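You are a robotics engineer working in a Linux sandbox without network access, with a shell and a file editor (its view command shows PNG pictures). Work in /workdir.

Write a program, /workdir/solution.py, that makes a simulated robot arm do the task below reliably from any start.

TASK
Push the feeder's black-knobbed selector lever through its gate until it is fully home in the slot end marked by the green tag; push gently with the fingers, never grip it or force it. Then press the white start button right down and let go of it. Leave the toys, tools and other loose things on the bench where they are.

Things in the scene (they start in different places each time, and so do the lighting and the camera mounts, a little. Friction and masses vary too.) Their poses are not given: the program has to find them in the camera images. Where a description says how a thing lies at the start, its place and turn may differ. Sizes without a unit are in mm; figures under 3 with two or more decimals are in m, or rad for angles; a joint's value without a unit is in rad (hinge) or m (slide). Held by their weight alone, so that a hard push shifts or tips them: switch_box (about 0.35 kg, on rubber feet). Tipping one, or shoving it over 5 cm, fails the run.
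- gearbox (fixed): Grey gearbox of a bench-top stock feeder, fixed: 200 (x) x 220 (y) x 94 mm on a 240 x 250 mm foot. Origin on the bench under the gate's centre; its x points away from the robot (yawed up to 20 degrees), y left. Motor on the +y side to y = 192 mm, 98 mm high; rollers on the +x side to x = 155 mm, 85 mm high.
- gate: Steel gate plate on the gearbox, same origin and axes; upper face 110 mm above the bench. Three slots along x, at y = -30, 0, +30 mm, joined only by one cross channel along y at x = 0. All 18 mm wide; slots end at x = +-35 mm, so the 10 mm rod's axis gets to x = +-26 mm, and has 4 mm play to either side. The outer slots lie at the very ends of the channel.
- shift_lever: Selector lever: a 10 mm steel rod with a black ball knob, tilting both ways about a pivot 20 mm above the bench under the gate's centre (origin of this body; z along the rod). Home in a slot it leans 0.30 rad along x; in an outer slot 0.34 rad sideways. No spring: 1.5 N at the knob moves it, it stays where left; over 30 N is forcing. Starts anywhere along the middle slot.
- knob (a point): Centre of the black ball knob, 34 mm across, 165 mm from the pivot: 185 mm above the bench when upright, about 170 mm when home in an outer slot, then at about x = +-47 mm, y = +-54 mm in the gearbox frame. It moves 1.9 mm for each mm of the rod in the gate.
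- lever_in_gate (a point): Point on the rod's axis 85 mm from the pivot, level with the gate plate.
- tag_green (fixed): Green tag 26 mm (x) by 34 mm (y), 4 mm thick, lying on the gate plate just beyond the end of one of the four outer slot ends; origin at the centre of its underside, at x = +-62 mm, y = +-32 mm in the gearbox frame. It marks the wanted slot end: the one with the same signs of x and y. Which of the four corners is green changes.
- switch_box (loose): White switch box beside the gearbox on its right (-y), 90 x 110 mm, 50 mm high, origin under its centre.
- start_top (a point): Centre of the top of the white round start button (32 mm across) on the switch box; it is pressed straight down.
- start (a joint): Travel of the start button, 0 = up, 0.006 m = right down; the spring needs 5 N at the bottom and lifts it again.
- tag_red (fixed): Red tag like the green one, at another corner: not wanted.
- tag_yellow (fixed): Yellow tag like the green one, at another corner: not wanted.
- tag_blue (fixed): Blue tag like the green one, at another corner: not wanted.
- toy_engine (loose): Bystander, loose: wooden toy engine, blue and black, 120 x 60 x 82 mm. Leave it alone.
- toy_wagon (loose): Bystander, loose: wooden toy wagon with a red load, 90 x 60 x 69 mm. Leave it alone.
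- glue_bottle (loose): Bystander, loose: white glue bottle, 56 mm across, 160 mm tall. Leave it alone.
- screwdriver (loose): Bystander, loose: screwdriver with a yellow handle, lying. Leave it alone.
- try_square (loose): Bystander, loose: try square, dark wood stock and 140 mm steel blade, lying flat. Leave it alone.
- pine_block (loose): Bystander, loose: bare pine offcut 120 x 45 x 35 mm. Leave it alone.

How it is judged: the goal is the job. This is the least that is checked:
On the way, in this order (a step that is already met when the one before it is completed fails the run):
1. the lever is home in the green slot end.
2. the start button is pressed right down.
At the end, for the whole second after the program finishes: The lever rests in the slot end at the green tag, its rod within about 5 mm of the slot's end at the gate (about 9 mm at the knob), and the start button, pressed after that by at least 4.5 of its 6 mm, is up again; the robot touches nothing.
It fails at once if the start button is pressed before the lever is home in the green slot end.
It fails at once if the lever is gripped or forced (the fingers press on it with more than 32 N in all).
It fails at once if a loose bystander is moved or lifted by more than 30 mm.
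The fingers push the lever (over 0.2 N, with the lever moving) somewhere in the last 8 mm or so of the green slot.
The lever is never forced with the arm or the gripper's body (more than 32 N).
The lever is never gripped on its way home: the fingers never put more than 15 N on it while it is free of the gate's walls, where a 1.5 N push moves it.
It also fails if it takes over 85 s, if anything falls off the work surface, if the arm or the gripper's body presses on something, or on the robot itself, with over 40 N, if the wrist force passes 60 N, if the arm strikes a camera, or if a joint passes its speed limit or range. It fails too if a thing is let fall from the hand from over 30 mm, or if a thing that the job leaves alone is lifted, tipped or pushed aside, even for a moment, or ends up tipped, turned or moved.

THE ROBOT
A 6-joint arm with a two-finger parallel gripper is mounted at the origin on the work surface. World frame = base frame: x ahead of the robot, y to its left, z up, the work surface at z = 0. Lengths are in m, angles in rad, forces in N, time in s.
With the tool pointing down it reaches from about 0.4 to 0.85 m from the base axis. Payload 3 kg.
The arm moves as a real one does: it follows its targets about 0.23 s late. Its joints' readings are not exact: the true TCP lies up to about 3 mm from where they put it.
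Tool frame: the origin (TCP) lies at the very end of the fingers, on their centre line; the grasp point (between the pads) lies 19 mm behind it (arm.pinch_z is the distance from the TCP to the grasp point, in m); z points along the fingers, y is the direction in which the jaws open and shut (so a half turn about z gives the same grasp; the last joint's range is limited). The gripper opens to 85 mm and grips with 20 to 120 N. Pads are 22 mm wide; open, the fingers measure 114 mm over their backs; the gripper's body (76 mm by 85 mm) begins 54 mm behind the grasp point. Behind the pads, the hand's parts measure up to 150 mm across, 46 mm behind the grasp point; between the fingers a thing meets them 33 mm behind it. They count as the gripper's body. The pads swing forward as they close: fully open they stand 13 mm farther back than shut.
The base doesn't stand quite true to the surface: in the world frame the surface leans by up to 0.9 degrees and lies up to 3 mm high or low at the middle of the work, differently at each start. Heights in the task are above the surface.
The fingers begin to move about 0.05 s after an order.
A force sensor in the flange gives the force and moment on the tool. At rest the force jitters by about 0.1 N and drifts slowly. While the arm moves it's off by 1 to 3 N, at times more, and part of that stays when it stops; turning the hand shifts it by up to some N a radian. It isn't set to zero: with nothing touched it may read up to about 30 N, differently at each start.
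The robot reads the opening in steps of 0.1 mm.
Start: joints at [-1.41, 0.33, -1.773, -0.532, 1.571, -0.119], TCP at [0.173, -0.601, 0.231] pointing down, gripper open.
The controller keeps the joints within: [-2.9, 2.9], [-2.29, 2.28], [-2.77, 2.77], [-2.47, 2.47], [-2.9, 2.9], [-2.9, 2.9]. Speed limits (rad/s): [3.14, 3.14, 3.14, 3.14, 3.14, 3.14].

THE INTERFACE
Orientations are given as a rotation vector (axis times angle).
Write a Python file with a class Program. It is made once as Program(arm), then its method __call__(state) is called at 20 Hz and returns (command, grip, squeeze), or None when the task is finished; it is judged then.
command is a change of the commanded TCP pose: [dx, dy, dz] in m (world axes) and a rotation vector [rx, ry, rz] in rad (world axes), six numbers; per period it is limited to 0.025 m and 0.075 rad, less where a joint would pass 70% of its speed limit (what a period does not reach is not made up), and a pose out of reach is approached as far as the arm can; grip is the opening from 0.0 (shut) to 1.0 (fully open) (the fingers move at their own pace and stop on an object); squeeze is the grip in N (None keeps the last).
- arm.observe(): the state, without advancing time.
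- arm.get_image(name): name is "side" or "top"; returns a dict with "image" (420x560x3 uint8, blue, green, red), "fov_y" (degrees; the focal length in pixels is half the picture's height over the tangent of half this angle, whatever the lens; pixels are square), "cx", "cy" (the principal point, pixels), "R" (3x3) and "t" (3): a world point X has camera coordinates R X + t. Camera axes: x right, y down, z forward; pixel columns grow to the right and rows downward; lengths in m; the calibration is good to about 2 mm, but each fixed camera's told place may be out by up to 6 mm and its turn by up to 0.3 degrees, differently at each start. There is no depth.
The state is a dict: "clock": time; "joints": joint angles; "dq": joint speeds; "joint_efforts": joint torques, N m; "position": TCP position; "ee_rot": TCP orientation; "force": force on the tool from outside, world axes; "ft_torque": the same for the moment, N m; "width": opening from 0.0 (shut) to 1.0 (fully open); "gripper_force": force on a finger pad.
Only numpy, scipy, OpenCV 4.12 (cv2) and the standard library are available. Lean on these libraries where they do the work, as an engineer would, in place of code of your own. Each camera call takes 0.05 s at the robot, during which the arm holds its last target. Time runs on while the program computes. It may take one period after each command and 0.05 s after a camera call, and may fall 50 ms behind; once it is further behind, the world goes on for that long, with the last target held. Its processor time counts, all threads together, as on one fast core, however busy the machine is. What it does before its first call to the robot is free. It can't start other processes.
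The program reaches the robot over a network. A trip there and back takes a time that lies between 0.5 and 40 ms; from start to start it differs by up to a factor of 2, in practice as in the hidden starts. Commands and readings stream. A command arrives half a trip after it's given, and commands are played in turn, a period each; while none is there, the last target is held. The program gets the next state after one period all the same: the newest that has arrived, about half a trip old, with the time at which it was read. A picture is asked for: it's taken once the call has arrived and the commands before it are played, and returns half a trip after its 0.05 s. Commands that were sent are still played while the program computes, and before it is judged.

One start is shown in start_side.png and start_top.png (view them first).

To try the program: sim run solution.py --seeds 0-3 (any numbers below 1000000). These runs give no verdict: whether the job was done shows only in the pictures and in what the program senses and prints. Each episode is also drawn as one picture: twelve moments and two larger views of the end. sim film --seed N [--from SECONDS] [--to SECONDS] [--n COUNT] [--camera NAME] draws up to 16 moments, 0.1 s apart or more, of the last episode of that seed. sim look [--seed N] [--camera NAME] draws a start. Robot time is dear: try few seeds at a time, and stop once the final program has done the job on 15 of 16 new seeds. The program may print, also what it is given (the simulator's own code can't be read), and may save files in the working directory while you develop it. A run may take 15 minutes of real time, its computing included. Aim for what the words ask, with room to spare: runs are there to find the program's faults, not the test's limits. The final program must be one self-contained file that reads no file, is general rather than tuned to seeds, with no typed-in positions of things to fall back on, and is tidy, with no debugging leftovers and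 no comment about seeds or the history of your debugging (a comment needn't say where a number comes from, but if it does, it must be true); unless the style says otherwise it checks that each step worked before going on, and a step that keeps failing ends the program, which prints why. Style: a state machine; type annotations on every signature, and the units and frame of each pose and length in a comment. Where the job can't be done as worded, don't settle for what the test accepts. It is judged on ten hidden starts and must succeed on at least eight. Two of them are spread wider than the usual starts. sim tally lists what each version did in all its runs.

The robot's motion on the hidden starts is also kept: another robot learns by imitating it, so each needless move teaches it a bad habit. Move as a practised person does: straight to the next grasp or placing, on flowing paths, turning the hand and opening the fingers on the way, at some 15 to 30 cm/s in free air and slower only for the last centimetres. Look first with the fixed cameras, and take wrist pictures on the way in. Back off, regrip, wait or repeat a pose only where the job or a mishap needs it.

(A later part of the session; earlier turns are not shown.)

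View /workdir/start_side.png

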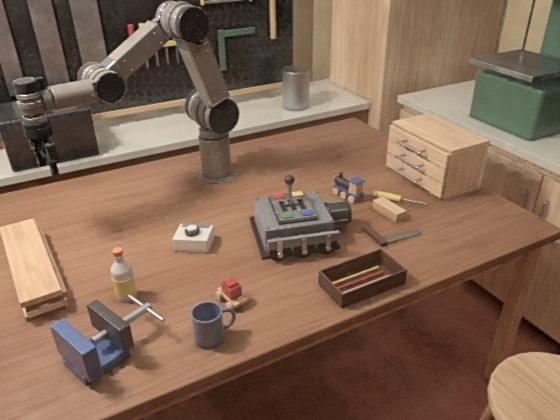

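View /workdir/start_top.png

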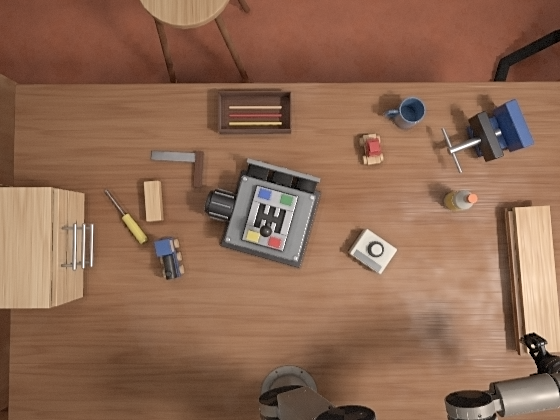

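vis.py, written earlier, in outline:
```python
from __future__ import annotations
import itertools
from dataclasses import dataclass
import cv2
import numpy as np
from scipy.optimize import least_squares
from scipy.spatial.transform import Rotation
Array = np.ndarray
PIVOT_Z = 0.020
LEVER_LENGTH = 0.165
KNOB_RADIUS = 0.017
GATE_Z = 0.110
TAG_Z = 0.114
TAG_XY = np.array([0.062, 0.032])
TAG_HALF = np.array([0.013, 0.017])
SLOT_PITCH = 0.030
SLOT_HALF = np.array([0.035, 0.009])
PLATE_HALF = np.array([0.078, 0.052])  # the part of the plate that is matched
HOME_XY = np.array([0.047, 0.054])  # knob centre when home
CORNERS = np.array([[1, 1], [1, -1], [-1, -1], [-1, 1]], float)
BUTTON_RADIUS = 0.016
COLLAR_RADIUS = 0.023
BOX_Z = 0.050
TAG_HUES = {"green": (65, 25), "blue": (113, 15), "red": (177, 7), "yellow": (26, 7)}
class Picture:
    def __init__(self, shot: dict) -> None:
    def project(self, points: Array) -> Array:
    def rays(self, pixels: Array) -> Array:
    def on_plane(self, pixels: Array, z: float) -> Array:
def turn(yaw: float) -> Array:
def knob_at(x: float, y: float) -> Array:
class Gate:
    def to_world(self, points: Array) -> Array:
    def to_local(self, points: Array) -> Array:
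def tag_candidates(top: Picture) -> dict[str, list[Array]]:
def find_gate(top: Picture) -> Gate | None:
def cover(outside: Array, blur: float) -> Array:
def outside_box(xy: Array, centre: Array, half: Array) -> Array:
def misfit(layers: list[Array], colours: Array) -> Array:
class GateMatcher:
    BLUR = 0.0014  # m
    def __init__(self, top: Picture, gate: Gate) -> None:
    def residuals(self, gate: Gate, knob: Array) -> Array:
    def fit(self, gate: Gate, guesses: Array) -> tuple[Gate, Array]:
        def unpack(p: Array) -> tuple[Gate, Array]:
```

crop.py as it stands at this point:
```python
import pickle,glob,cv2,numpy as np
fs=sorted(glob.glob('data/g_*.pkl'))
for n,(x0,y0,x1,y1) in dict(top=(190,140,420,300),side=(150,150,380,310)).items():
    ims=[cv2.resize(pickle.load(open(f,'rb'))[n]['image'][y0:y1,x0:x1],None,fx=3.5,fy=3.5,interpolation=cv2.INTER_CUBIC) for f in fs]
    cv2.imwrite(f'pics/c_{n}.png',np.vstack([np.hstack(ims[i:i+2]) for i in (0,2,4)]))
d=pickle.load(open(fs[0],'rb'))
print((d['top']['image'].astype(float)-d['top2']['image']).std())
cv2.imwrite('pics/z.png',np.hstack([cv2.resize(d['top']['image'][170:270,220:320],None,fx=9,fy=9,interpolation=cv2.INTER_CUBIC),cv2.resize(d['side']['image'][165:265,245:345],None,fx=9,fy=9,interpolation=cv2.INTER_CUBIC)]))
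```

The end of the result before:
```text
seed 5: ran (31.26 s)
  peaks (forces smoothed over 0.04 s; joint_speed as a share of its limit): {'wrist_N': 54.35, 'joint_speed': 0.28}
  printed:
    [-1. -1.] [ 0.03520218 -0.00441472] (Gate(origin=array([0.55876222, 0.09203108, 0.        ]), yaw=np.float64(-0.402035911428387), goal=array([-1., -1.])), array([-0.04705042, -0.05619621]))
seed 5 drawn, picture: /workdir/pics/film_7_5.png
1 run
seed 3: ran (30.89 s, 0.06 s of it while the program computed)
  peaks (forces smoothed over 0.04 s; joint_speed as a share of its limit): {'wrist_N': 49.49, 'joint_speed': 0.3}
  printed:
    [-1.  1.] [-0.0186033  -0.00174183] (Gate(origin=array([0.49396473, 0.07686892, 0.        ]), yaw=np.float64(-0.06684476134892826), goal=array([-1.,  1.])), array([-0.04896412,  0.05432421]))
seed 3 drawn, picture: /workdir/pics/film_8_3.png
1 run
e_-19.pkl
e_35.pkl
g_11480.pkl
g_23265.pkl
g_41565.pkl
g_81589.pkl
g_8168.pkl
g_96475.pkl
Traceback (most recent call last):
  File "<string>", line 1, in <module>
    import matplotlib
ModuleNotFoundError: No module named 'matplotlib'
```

```bash
cd /workdir; cat > pl.py <<'E'
import pickle,sys
from vis import *
np.set_printoptions(precision=2,suppress=True,linewidth=200)
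ims=[];cr=[]
for f in sys.argv[1:]:
    log,o,yaw,k,pics=pickle.load(open(f,'rb')); g=Gate(o,yaw,None)
    F=np.array([l['force'] for l in log])@turn(yaw); ph=np.array([l['ph'] for l in log]); F-=F[ph==2][0]
    P=g.to_local(np.array([l['position'] for l in log]))*1e3; C=g.to_local(np.array([l['cmd'] for l in log]))*1e3
    im=np.full((600,1900,3),255,np.uint8)
    for n in range(-7,8): cv2.line(im,(0,300+40*n),(1900,300+40*n),(220,220,220) if n else (0,0,0))
    for i in np.nonzero(np.diff(ph))[0]: cv2.line(im,(3*i,0),(3*i,600),(150,150,150)); cv2.putText(im,str(ph[i+1]),(3*i+3,20),0,.6,(0,0,0))
    for j,c in enumerate([(0,0,255),(0,160,0),(255,0,0)]): cv2.polylines(im,[np.c_[3*np.arange(len(F)),300-40*F[:,j]].astype(np.int32)],False,c,1,cv2.LINE_AA)
    ims.append(im)
    print(f)
    for p in (2,4,6,8):
        idx=np.nonzero(ph==p)[0]
        for i in (idx[8:34] if p==2 else idx[-16:-1]): print(p,round(log[i]['clock'],3),C[i],P[i],F[i],round(log[i]['width'],3),round(log[i]['gripper_force'],1))
    row=[]
    for s in pics[:3]+pics[4:]:
        p=Picture(s); c=p.project(g.to_world(np.array([0,0,.19])) if len(row)<3 else log[-1]['position']).astype(int)-39
        row.append(cv2.resize(p.image[c[1]:c[1]+78,c[0]:c[0]+78],None,fx=6,fy=6,interpolation=cv2.INTER_CUBIC))
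    cr.append(np.hstack(row))
cv2.imwrite('pics/p.png',np.vstack(ims));cv2.imwrite('pics/z.png',np.vstack(cr))
E
python3 pl.py data/e_*
```

View /workdir/pics/p.png

View /workdir/pics/z.png

```text
data/e_-19.pkl
2 4.817 [-52.35  -1.74 173.94] [-60.61  -1.73 173.78] [-0.36  0.43  0.65] 0.0 0.0
2 4.867 [-51.1   -1.74 173.94] [-60.8   -1.74 172.39] [-0.13  0.01  0.1 ] 0.0 0.0
2 4.917 [-49.85  -1.74 173.94] [-60.    -1.67 171.94] [-0.5  -0.96 -0.84] 0.0 0.0
2 4.967 [-48.6   -1.74 173.94] [-58.32  -1.54 172.35] [-0.65 -0.42 -0.94] 0.0 0.0
2 5.017 [-47.35  -1.74 173.94] [-56.58  -1.4  172.83] [ 0.3  -0.75 -0.63] 0.0 0.0
2 5.067 [-46.1   -1.74 173.94] [-54.97  -1.25 173.19] [ 1.2  -1.02  0.09] 0.0 0.0
2 5.117 [-44.85  -1.74 173.94] [-53.43  -1.13 173.49] [ 0.44 -0.81 -0.31] 0.0 0.0
2 5.167 [-43.6   -1.74 173.94] [-51.95  -1.01 173.72] [-0.04 -0.26 -1.41] 0.0 0.0
2 5.217 [-42.35  -1.74 173.94] [-50.53  -0.89 173.9 ] [-0.48 -0.58 -1.01] 0.0 0.0
2 5.267 [-41.1   -1.74 173.94] [-49.14  -0.77 174.07] [-0.23 -0.28 -1.13] 0.0 0.0
2 5.317 [-39.85  -1.74 173.94] [-47.78  -0.65 174.18] [-1.23 -1.15  0.85] 0.0 0.7
2 5.367 [-38.6   -1.74 173.94] [-46.44  -0.55 174.32] [-1.73 -0.9   1.68] 0.0 0.9
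2 5.417 [-37.35  -1.74 173.94] [-45.08  -0.44 174.45] [-1.81 -1.34  1.31] -0.0 0.9
2 5.467 [-36.1   -1.74 173.94] [-43.76  -0.33 174.54] [-1.81 -0.99  1.4 ] -0.0 0.8
2 5.517 [-34.85  -1.74 173.94] [-42.42  -0.41 174.61] [-1.63 -0.46  0.77] -0.0 0.8
2 5.567 [-33.6   -1.74 173.94] [-41.01  -0.69 174.69] [-1.54 -0.06  1.66] 0.0 0.8
2 5.617 [-32.35  -1.74 173.94] [-39.62  -0.94 174.76] [-1.28 -0.19  0.55] 0.0 0.8
2 5.667 [-31.1   -1.74 173.94] [-38.25  -1.16 174.81] [-1.93  0.21  1.5 ] 0.0 0.8
2 5.717 [-29.85  -1.74 173.94] [-36.9   -1.34 174.87] [-1.27  0.85  1.43] 0.0 0.7
2 5.767 [-28.6   -1.74 173.94] [-35.54  -1.49 174.94] [-1.63  0.28  1.41] 0.0 0.7
2 5.817 [-28.6   -1.74 173.94] [-34.18  -1.61 175.02] [-0.86  0.31  1.03] 0.0 0.7
2 5.867 [-28.6   -1.74 173.94] [-32.83  -1.68 175.09] [-1.49  0.56  0.35] 0.0 0.7
2 5.917 [-28.6   -1.74 173.94] [-31.51  -1.75 175.17] [-2.42  0.44 -0.09] 0.0 0.7
2 5.967 [-28.6   -1.74 173.94] [-30.39  -1.81 175.24] [-1.25  0.68  0.81] 0.0 0.7
2 6.017 [-28.6   -1.74 173.94] [-29.55  -1.84 175.28] [-1.61  1.01  0.56] 0.0 0.7
2 6.067 [-28.6   -1.74 173.94] [-28.97  -1.87 175.31] [-1.8   0.78  0.97] 0.0 0.7
4 13.042 [  0.    31.5  165.02] [ -0.08  27.02 167.08] [ 0.14 -1.45  0.94] -0.0 0.5
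4 13.092 [  0.    32.25 164.75] [ -0.08  27.77 166.83] [ 0.05 -1.16  1.02] -0.0 0.5
4 13.142 [  0.    33.   164.47] [ -0.08  28.52 166.57] [-0.07 -1.43  0.9 ] -0.0 0.5
4 13.192 [  0.    33.75 164.19] [ -0.09  29.27 166.31] [ 0.31 -1.82  0.87] -0.0 0.5
4 13.242 [  0.   34.5 163.9] [ -0.09  30.02 166.04] [-0.01 -1.98  0.89] -0.0 0.5
4 13.292 [  0.    35.25 163.61] [ -0.05  30.74 165.81] [-0.56 -3.36  1.94] -0.0 1.6
4 13.342 [  0.    35.25 163.61] [  0.13  31.18 165.67] [-2.06 -7.84  5.01] -0.0 4.3
4 13.392 [  0.    35.25 163.61] [  0.3   31.61 165.53] [ -3.4  -14.05   7.91] -0.0 7.8
4 13.442 [  0.    35.25 163.61] [  0.55  31.74 165.45] [ -4.5  -16.08  11.13] -0.0 9.2
4 13.492 [  0.    35.25 163.61] [  0.78  31.87 165.4 ] [ -5.35 -18.58  13.48] -0.0 10.8
4 13.542 [  0.    35.25 163.61] [  0.95  31.96 165.36] [ -6.61 -20.04  14.66] -0.0 11.9
4 13.592 [  0.    35.25 163.61] [  1.08  32.01 165.34] [ -6.42 -21.53  14.97] -0.0 12.6
4 13.642 [  0.    35.25 163.61] [  1.17  32.04 165.33] [ -6.24 -21.72  16.23] -0.0 13.0
4 13.692 [  0.    35.25 163.61] [  1.24  32.06 165.32] [ -6.16 -22.52  16.56] -0.0 13.2
4 13.742 [  0.    35.25 163.61] [  1.28  32.07 165.31] [ -6.62 -22.89  16.66] -0.0 13.4
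6 20.008 [-23.25  60.25 156.11] [-19.03  59.92 158.11] [ 1.74 -0.33  1.54] 0.0 0.6
6 20.058 [-24.    60.25 155.85] [-19.79  59.92 157.86] [ 1.18 -0.5   0.81] 0.0 0.6
6 20.108 [-24.75  60.25 155.58] [-20.53  59.93 157.62] [ 1.62 -1.48  0.28] 0.0 0.6
6 20.158 [-25.5   60.25 155.31] [-21.29  59.92 157.36] [ 1.79 -1.37  0.8 ] 0.0 0.6
6 20.208 [-26.25  60.25 155.03] [-22.04  59.93 157.11] [ 1.13 -1.53  1.39] 0.0 0.6
6 20.258 [-27.    60.25 154.74] [-22.73  59.92 156.91] [ 3.6  -2.04  1.85] 0.0 1.8
6 20.308 [-27.    60.25 154.74] [-23.07  59.91 157.03] [ 9.1  -1.61 -0.69] 0.0 4.8
6 20.358 [-27.    60.25 154.74] [-23.38  59.84 157.12] [17.25 -0.73 -4.06] 0.0 8.7
6 20.408 [-27.    60.25 154.74] [-23.6   59.63 157.23] [23.91  0.94 -6.51] 0.0 11.8
6 20.458 [-27.    60.25 154.74] [-23.77  59.5  157.35] [30.03  0.84 -9.47] 0.0 14.6
6 20.508 [-27.    60.25 154.74] [-23.9   59.36 157.43] [ 33.58   1.1  -10.26] 0.0 16.6
6 20.558 [-27.    60.25 154.74] [-23.98  59.24 157.49] [ 36.42   1.13 -11.49] 0.0 17.8
6 20.608 [-27.    60.25 154.74] [-24.03  59.17 157.53] [ 38.11   0.62 -10.87] 0.0 18.4
6 20.658 [-27.    60.25 154.74] [-24.07  59.14 157.56] [ 39.35   0.43 -12.39] 0.0 19.3
6 20.708 [-27.    60.25 154.74] [-24.09  59.11 157.58] [ 40.65   0.55 -12.65] 0.0 19.8
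8 28.0 [ -20.13 -295.65   60.  ] [ -20.07 -295.87   63.53] [-0.09  0.09  3.16] 0.0 1.6
8 28.05 [ -20.13 -295.65   59.5 ] [ -20.06 -295.87   63.04] [-0.96  0.65  3.58] 0.0 1.8
8 28.1 [ -20.13 -295.65   59.  ] [ -20.04 -295.88   62.56] [-0.85  0.65  3.7 ] 0.0 1.9
8 28.15 [ -20.13 -295.65   58.5 ] [ -20.04 -295.87   62.06] [-0.49  1.09  3.95] 0.0 2.0
8 28.2 [ -20.13 -295.65   58.  ] [ -20.04 -295.87   61.56] [-0.38  0.46  4.39] 0.0 2.2
8 28.25 [ -20.13 -295.65   57.5 ] [ -20.02 -295.86   61.06] [0.04 0.11 4.45] 0.0 2.3
8 28.3 [ -20.13 -295.65   57.5 ] [ -19.98 -295.89   60.63] [-1.47  1.64 10.03] 0.0 5.1
8 28.35 [ -20.13 -295.65   57.5 ] [ -19.78 -295.99   60.43] [-7.19  4.9  18.83] 0.0 9.3
8 28.4 [ -20.13 -295.65   57.5 ] [ -19.6  -296.1    60.25] [-12.44   7.91  26.83] 0.0 13.4
8 28.45 [ -20.13 -295.65   57.5 ] [ -19.44 -296.19   60.12] [-16.79  10.63  32.81] 0.0 16.6
8 28.5 [ -20.13 -295.65   57.5 ] [ -19.32 -296.27   60.02] [-19.96  12.16  37.57] -0.0 18.8
8 28.55 [ -20.13 -295.65   57.5 ] [ -19.23 -296.31   59.96] [-22.16  13.31  40.63] -0.0 20.3
8 28.6 [ -20.13 -295.65   57.5 ] [ -19.1  -296.38   60.  ] [-17.92  11.14  38.5 ] 0.0 19.2
8 28.65 [ -20.13 -295.65   57.5 ] [ -19.06 -296.4    59.95] [-19.16  11.69  40.08] 0.0 20.2
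8 28.7 [ -20.13 -295.65   57.5 ] [ -19.03 -296.42   59.94] [-19.91  12.42  41.15] 0.0 20.6
data/e_35.pkl
2 4.767 [ 68.95  -4.41 171.14] [ 76.1   -4.53 170.36] [-0.72 -0.57 -0.43] 0.0 0.0
2 4.817 [ 67.7   -4.41 171.14] [ 74.71  -4.59 168.97] [-0.73  0.03 -0.78] 0.0 0.0
2 4.867 [ 66.45  -4.41 171.14] [ 73.26  -4.7  167.76] [-1.16 -0.3  -1.13] 0.0 0.0
2 4.917 [ 65.2   -4.41 171.14] [ 72.04  -4.7  167.8 ] [-1.02 -0.21 -0.78] 0.0 0.0
2 4.967 [ 63.95  -4.41 171.14] [ 70.98  -4.65 168.42] [-1.    0.52 -0.18] 0.0 0.0
2 5.017 [ 62.7   -4.41 171.14] [ 69.89  -4.61 169.1 ] [-0.35  0.82 -0.36] 0.0 0.0
2 5.067 [ 61.45  -4.41 171.14] [ 68.75  -4.58 169.7 ] [-0.49  0.44 -0.25] 0.0 0.0
2 5.117 [ 60.2   -4.41 171.14] [ 67.59  -4.57 170.2 ] [-0.5   0.35 -0.41] 0.0 0.0
2 5.167 [ 58.95  -4.41 171.14] [ 66.39  -4.55 170.58] [-0.11 -0.23  0.01] 0.0 0.0
2 5.217 [ 57.7   -4.41 171.14] [ 65.18  -4.54 170.86] [-0.3  -0.34  0.25] 0.0 0.0
2 5.267 [ 56.45  -4.41 171.14] [ 64.04  -4.65 171.11] [ 0.72  0.33 -0.25] 0.0 0.5
2 5.317 [ 55.2   -4.41 171.14] [ 62.98  -4.77 171.42] [ 1.74  0.19 -0.17] -0.0 0.8
2 5.367 [ 53.95  -4.41 171.14] [ 61.87  -4.74 171.71] [ 2.03 -0.11  1.04] -0.0 1.0
2 5.417 [ 52.7   -4.41 171.14] [ 60.71  -4.73 171.91] [2.36 0.48 1.04] -0.0 1.0
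2 5.467 [ 51.45  -4.41 171.14] [ 59.42  -4.74 171.93] [ 2.08 -0.56  0.68] -0.0 1.0
2 5.517 [ 50.2   -4.41 171.14] [ 58.1   -4.76 171.88] [ 1.94 -0.53  1.07] -0.0 1.0
2 5.567 [ 48.95  -4.41 171.14] [ 56.81  -4.78 171.84] [ 2.25 -0.63  1.03] -0.0 1.0
2 5.617 [ 47.7   -4.41 171.14] [ 55.51  -4.78 171.81] [ 2.03 -0.84  0.67] -0.0 1.0
2 5.667 [ 46.45  -4.41 171.14] [ 54.24  -4.79 171.77] [ 1.47 -0.68  0.78] -0.0 0.9
2 5.717 [ 45.2   -4.41 171.14] [ 52.96  -4.79 171.75] [ 1.86 -0.21  1.68] -0.0 0.9
2 5.767 [ 43.95  -4.41 171.14] [ 51.69  -4.79 171.73] [ 1.45 -0.32  1.35] -0.0 0.9
2 5.817 [ 42.7   -4.41 171.14] [ 50.43  -4.79 171.72] [ 1.41 -1.15  1.95] -0.0 0.9
2 5.867 [ 41.45  -4.41 171.14] [ 49.17  -4.79 171.71] [ 1.3  -0.15  1.66] -0.0 0.9
2 5.917 [ 40.2   -4.41 171.14] [ 47.91  -4.79 171.71] [ 1.18 -0.21  1.33] -0.0 0.9
2 5.967 [ 38.95  -4.41 171.14] [ 46.65  -4.79 171.7 ] [1.34 0.1  1.44] -0.0 0.8
2 6.017 [ 37.7   -4.41 171.14] [ 45.39  -4.78 171.7 ] [0.82 0.45 0.91] -0.0 0.8
4 13.65 [ -0.   -31.5  165.02] [  0.16 -27.32 167.19] [-0.76  0.92  0.69] -0.0 0.4
4 13.7 [ -0.   -32.25 164.75] [  0.15 -28.08 166.92] [-0.88  1.07  0.11] -0.0 0.4
4 13.75 [ -0.   -33.   164.47] [  0.15 -28.83 166.67] [-0.12  0.6   0.51] -0.0 0.4
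4 13.8 [ -0.   -33.75 164.19] [  0.15 -29.58 166.4 ] [-0.54  1.48  0.37] -0.0 0.4
4 13.85 [ -0.  -34.5 163.9] [  0.15 -30.34 166.13] [-0.44  0.83  0.62] -0.0 0.4
4 13.9 [ -0.   -35.25 163.61] [  0.15 -31.06 165.88] [-0.5   1.96  1.56] -0.0 1.0
4 13.95 [ -0.   -35.25 163.61] [  0.24 -31.58 165.84] [-1.48  5.99  3.09] -0.0 3.2
4 14.0 [ -0.   -35.25 163.61] [  0.24 -31.95 165.78] [-1.54 10.73  4.6 ] -0.0 5.6
4 14.05 [ -0.   -35.25 163.61] [  0.17 -32.06 165.76] [-0.73 12.39  4.51] -0.0 6.6
4 14.1 [ -0.   -35.25 163.61] [  0.15 -32.22 165.74] [-1.26 15.22  4.98] -0.0 7.9
4 14.15 [ -0.   -35.25 163.61] [  0.12 -32.32 165.73] [-0.57 16.61  5.32] -0.0 8.7
4 14.2 [ -0.   -35.25 163.61] [  0.09 -32.38 165.73] [-0.25 17.97  5.23] -0.0 9.3
4 14.25 [ -0.   -35.25 163.61] [  0.08 -32.43 165.73] [ 0.18 18.85  5.41] -0.0 9.7
4 14.3 [ -0.   -35.25 163.61] [  0.08 -32.45 165.74] [ 0.24 19.37  5.32] -0.0 10.0
4 14.35 [ -0.   -35.25 163.61] [  0.06 -32.46 165.73] [ 0.19 19.97  5.07] -0.0 10.1
6 20.433 [-20.25 -60.25 157.13] [-15.65 -60.41 159.09] [ 1.04 -0.19  0.61] 0.0 0.6
6 20.483 [-21.   -60.25 156.88] [-16.41 -60.41 158.86] [1.22 1.07 0.78] 0.0 0.6
6 20.533 [-21.75 -60.25 156.63] [-17.15 -60.42 158.65] [1.36 0.01 0.66] 0.0 0.6
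6 20.583 [-22.5  -60.25 156.38] [-17.9  -60.41 158.42] [1.26 0.6  0.69] 0.0 0.6
6 20.633 [-23.25 -60.25 156.11] [-18.65 -60.42 158.18] [ 0.92 -0.05  0.59] 0.0 0.5
6 20.683 [-24.   -60.25 155.85] [-19.36 -60.42 157.98] [2.77 0.12 1.57] 0.0 1.7
6 20.733 [-24.   -60.25 155.85] [-19.7  -60.42 158.1 ] [ 9.18  0.61 -0.9 ] 0.0 4.7
6 20.783 [-24.   -60.25 155.85] [-19.99 -60.53 158.16] [16.45  3.51 -4.59] 0.0 8.4
6 20.833 [-24.   -60.25 155.85] [-20.27 -60.54 158.25] [24.45  5.06 -8.07] 0.0 12.4
6 20.883 [-24.   -60.25 155.85] [-20.46 -60.56 158.35] [ 32.15   6.3  -12.21] 0.0 15.9
6 20.933 [-24.   -60.25 155.85] [-20.6  -60.6  158.41] [ 37.35   8.79 -14.84] 0.0 18.4
6 20.983 [-24.   -60.25 155.85] [-20.7  -60.63 158.44] [ 41.16  10.05 -17.04] 0.0 20.4
6 21.033 [-24.   -60.25 155.85] [-20.76 -60.63 158.48] [ 43.3   10.81 -17.76] 0.0 21.3
6 21.083 [-24.   -60.25 155.85] [-20.81 -60.65 158.49] [ 45.19  11.52 -19.02] 0.0 22.3
6 21.133 [-24.   -60.25 155.85] [-20.83 -60.66 158.51] [ 46.83  11.52 -19.43] 0.0 22.8
8 28.35 [ -20.74 -339.5    61.  ] [ -20.57 -339.59   64.65] [-2.12  1.15  2.91] 0.0 1.6
8 28.4 [ -20.74 -339.5    60.5 ] [ -20.57 -339.59   64.14] [-2.12  1.07  3.56] 0.0 1.8
8 28.45 [ -20.74 -339.5    60.  ] [ -20.56 -339.59   63.66] [-2.44  1.05  4.19] 0.0 1.9
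8 28.5 [ -20.74 -339.5    59.5 ] [ -20.57 -339.59   63.15] [-2.72  1.47  4.73] 0.0 2.1
8 28.55 [ -20.74 -339.5    59.  ] [ -20.56 -339.58   62.65] [-3.01  1.53  4.85] 0.0 2.2
8 28.6 [ -20.74 -339.5    58.5 ] [ -20.56 -339.58   62.15] [-3.83  1.98  4.93] 0.0 2.3
8 28.65 [ -20.74 -339.5    58.5 ] [ -20.49 -339.6    61.73] [-6.72  2.91 12.18] 0.0 6.0
8 28.7 [ -20.74 -339.5    58.5 ] [ -20.23 -339.65   61.56] [-10.92   3.73  19.79] 0.0 9.6
8 28.75 [ -20.74 -339.5    58.5 ] [ -19.95 -339.73   61.41] [-12.96   4.18  26.2 ] 0.0 12.9
8 28.8 [ -20.74 -339.5    58.5 ] [ -19.71 -339.79   61.28] [-15.42   4.12  31.11] 0.0 15.7
8 28.85 [ -20.74 -339.5    58.5 ] [ -19.51 -339.84   61.19] [-16.45   4.57  35.22] 0.0 17.6
8 28.9 [ -20.74 -339.5    58.5 ] [ -19.37 -339.87   61.13] [-18.39   4.43  37.94] 0.0 19.0
8 28.95 [ -20.74 -339.5    58.5 ] [ -19.27 -339.9    61.09] [-18.98   4.82  39.49] 0.0 19.9
8 29.0 [ -20.74 -339.5    58.5 ] [ -19.21 -339.91   61.07] [-19.75   5.    40.59] 0.0 20.4
8 29.05 [ -20.74 -339.5    58.5 ] [ -19.17 -339.92   61.04] [-19.98   5.1   41.61] 0.0 20.8
```

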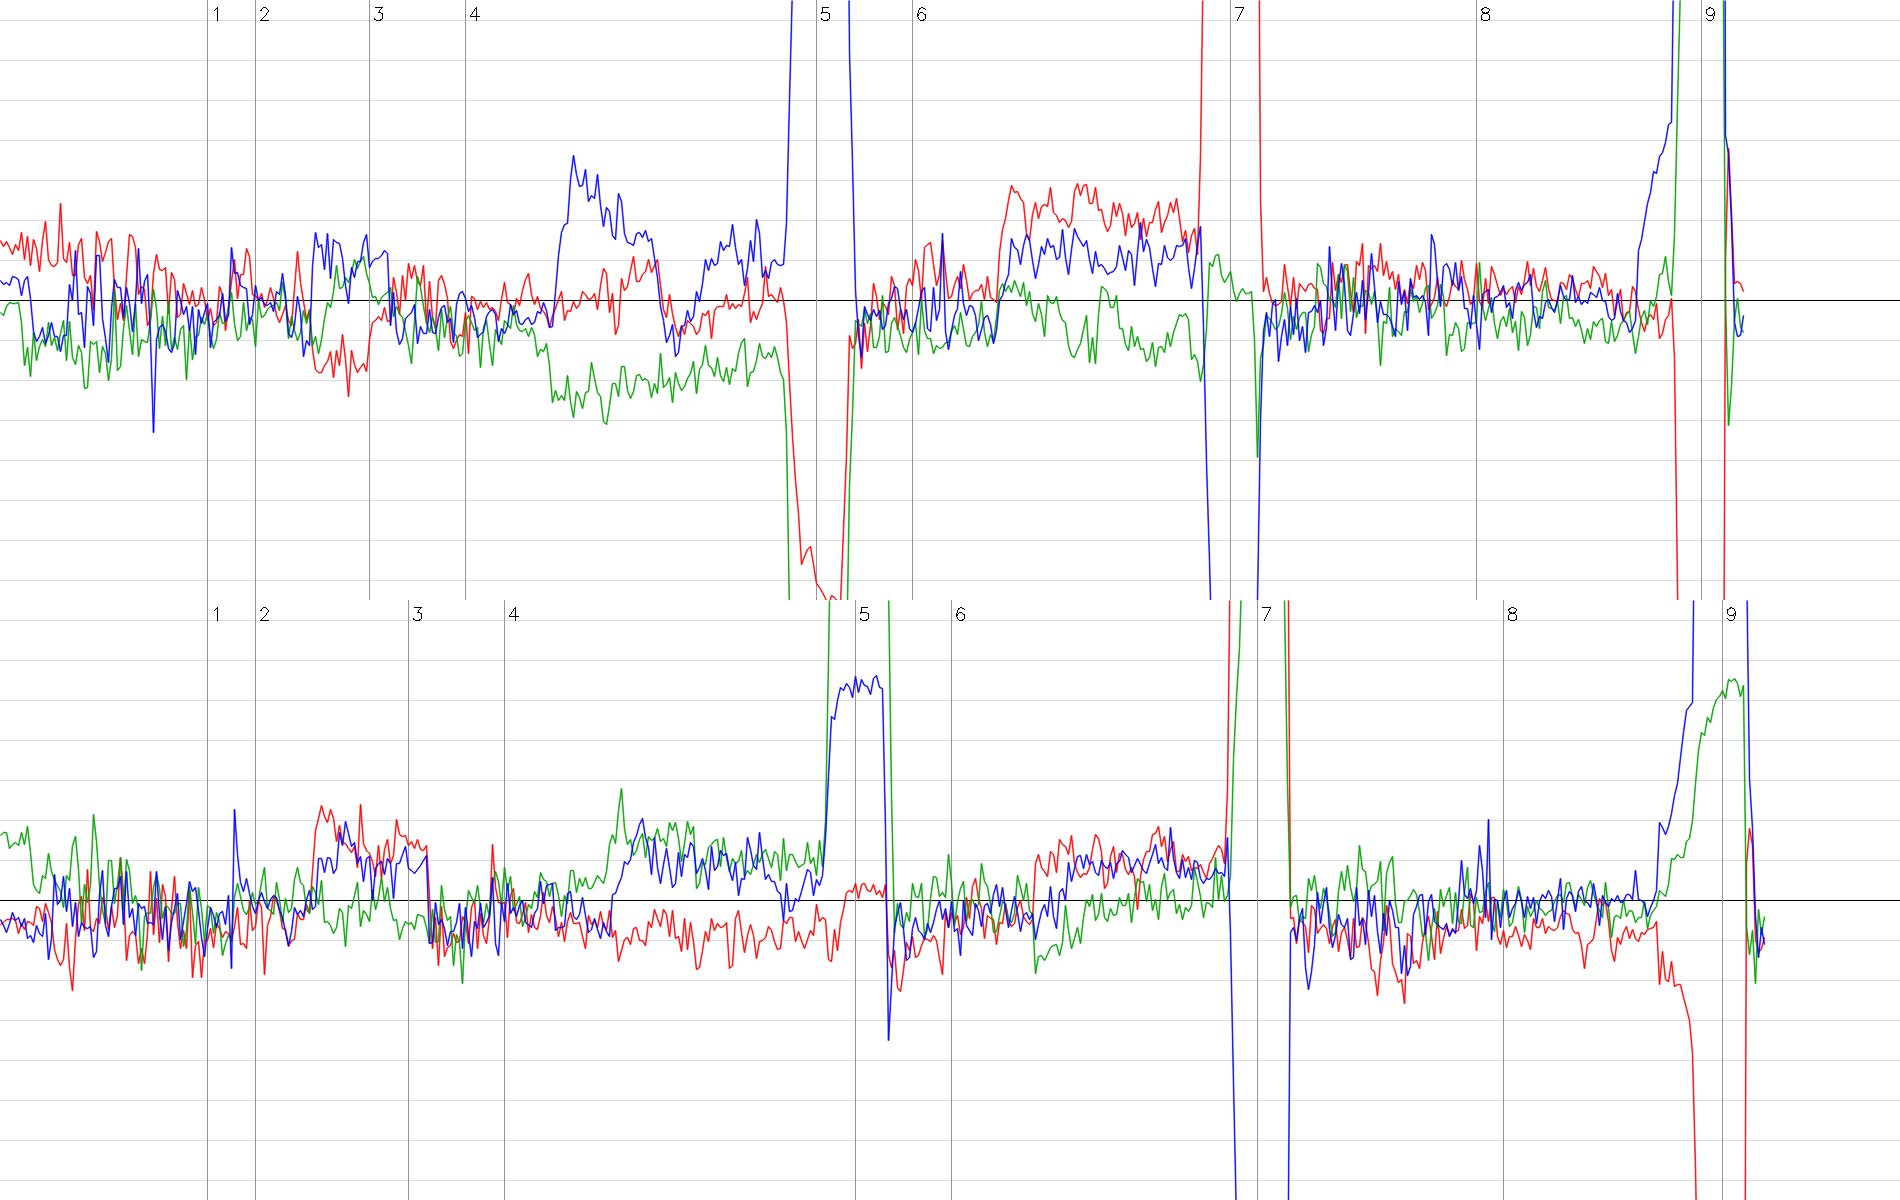

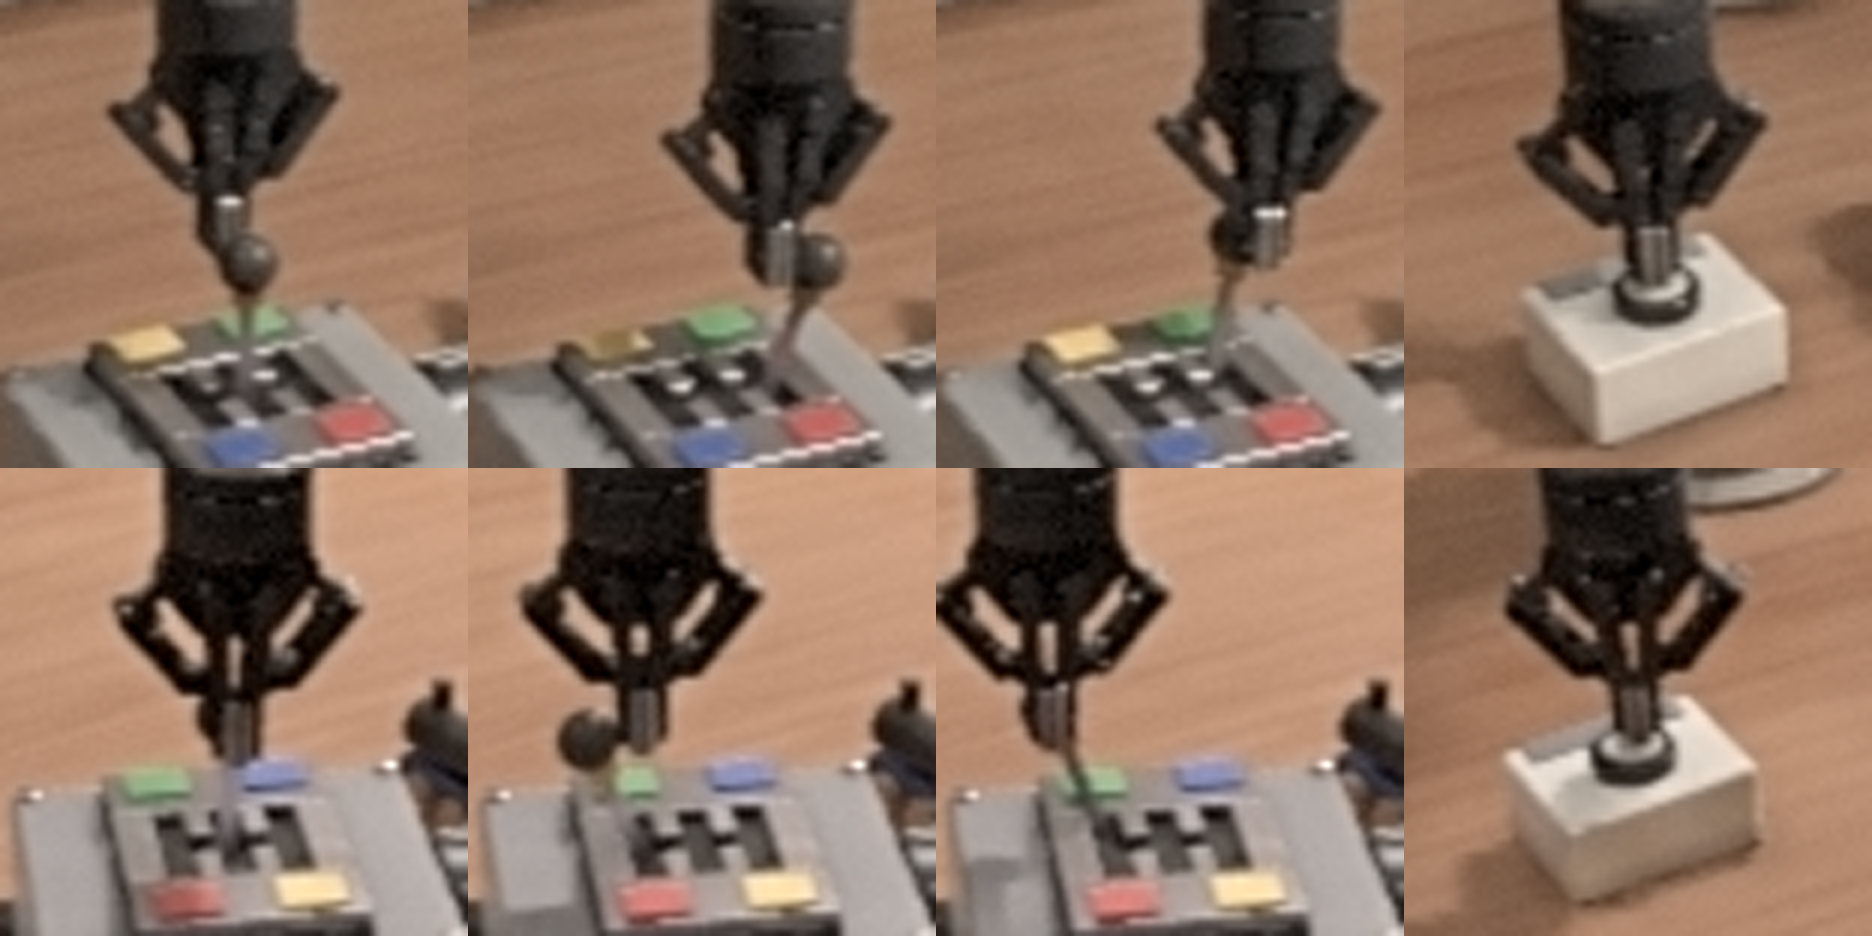

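```bash
cd /workdir; cat > q.py <<'E'
import pickle,glob
from vis import *
np.set_printoptions(precision=2,suppress=True,linewidth=200)
for f in glob.glob('data/e_*'):
    log,o,yaw,k,pics=pickle.load(open(f,'rb')); g=Gate(o,yaw,None)
    ph=np.array([l['ph'] for l in log]); G=np.array([l['gripper_force'] for l in log]); P=g.to_local(np.array([l['position'] for l in log]))*1e3
    print(f,k*1e3,'free',G[ph<2].max())
    for p in (2,4,6,8):
        i=np.nonzero((ph==p)&(G>.05))[0][0]; print(p,P[i-1],P[i],G[i-2:i+25])
    i=np.nonzero(ph==9)[0]; print(P[i,2],G[i])
E
python3 q.py; for s in $(seq 100 139); do sim look --seed $s --camera top; done | tail -3; python3 -c "
import cv2,glob,numpy as np
fs=sorted(glob.glob('pics/look_*.png'),key=lambda f:int(f.split('_')[1][:-4]))[1:]
print(len(fs),cv2.imread(fs[0]).shape)
I=[cv2.imread(f)[100:340,160:520] for f in fs]
cv2.imwrite('pics/z.png',np.vstack([np.hstack(I[i:i+5]) for i in range(0,len(I)//5*5,5)]))"
```

View /workdir/pics/z.png

```text
data/e_-19.pkl [-18.6   -1.74] free 0.0
2 [-49.14  -0.77 174.07] [-47.78  -0.65 174.18] [0.   0.   0.71 0.87 0.85 0.83 0.82 0.8  0.78 0.75 0.74 0.72 0.71 0.7  0.69 0.68 0.67 0.66 0.66 0.67 0.63 0.45 0.39 0.37 0.35 0.32 0.29]
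4 [ -0.07 -29.53 175.57] [ -0.06 -28.78 175.58] [0.   0.   0.28 0.63 0.72 0.8  0.89 0.98 1.08 1.18 1.3  1.28 1.26 1.08 1.   1.09 1.09 1.09 1.12 1.01 0.92 1.01 1.   0.99 0.86 0.9  0.86]
6 [ 28.16  60.1  165.36] [ 27.45  60.11 165.4 ] [0.   0.   0.5  0.68 0.7  0.72 0.73 0.75 0.75 0.75 0.75 0.74 0.74 0.74 0.73 0.73 0.73 0.72 0.72 0.72 0.71 0.71 0.71 0.7  0.7  0.7  0.69]
8 [ -20.15 -295.84   66.93] [ -20.11 -295.86   66.49] [ 0.    0.    0.76  0.9   1.04  1.18  1.32  1.47  1.61  1.75  1.89  2.04  2.18  2.32  5.07  9.29 13.42 16.59 18.81 20.28 19.19 20.21 20.63 20.92 21.09 21.3  21.31]
[59.91 59.91 59.91 59.91 59.91 59.91 60.11 60.75 62.22 64.83 68.05 71.75 75.62 79.22] [21.09 21.3  21.31 21.31 21.31 21.31 16.71  2.71  1.94  1.17  0.    0.    0.    0.  ]
data/e_35.pkl [35.2  -4.41] free 0.0
2 [ 65.18  -4.54 170.86] [ 64.04  -4.65 171.11] [0.   0.   0.51 0.83 1.01 1.03 1.01 0.99 0.97 0.95 0.94 0.92 0.91 0.89 0.88 0.86 0.85 0.83 0.82 0.81 0.8  0.78 0.77 0.76 0.75 0.74 0.73]
4 [  0.03  24.67 175.57] [  0.02  23.95 175.57] [0.   0.   0.35 0.61 0.63 0.65 0.67 0.7  0.73 0.71 0.72 0.71 0.7  0.69 0.69 0.68 0.67 0.67 0.66 0.66 0.65 0.65 0.64 0.64 0.63 0.63 0.62]
6 [ 29.84 -61.5  165.41] [ 29.03 -61.29 165.46] [0.   0.02 0.74 0.65 0.65 0.65 0.65 0.65 0.66 0.66 0.66 0.66 0.67 0.67 0.67 0.67 0.67 0.67 0.67 0.67 0.67 0.67 0.67 0.66 0.66 0.66 0.65]
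8 [ -20.62 -339.59   68.08] [ -20.57 -339.6    67.63] [ 0.    0.01  0.77  0.91  1.05  1.19  1.34  1.48  1.62  1.77  1.91  2.06  2.2   2.34  6.01  9.62 12.9  15.65 17.64 18.98 19.86 20.43 20.8  21.04 21.19 21.42 21.46]
[61.02 61.01 61.02 61.01 61.01 61.01 61.15 61.78 62.86 65.2  68.26 71.66 75.35 78.93] [21.19 21.42 21.46 21.45 21.45 21.45 18.57  4.74  2.09  1.4   0.05  0.    0.    0.  ]
picture: /workdir/pics/look_39.png
picture: /workdir/pics/look_40.png
picture: /workdir/pics/look_41.png
40 (420, 560, 3)
```

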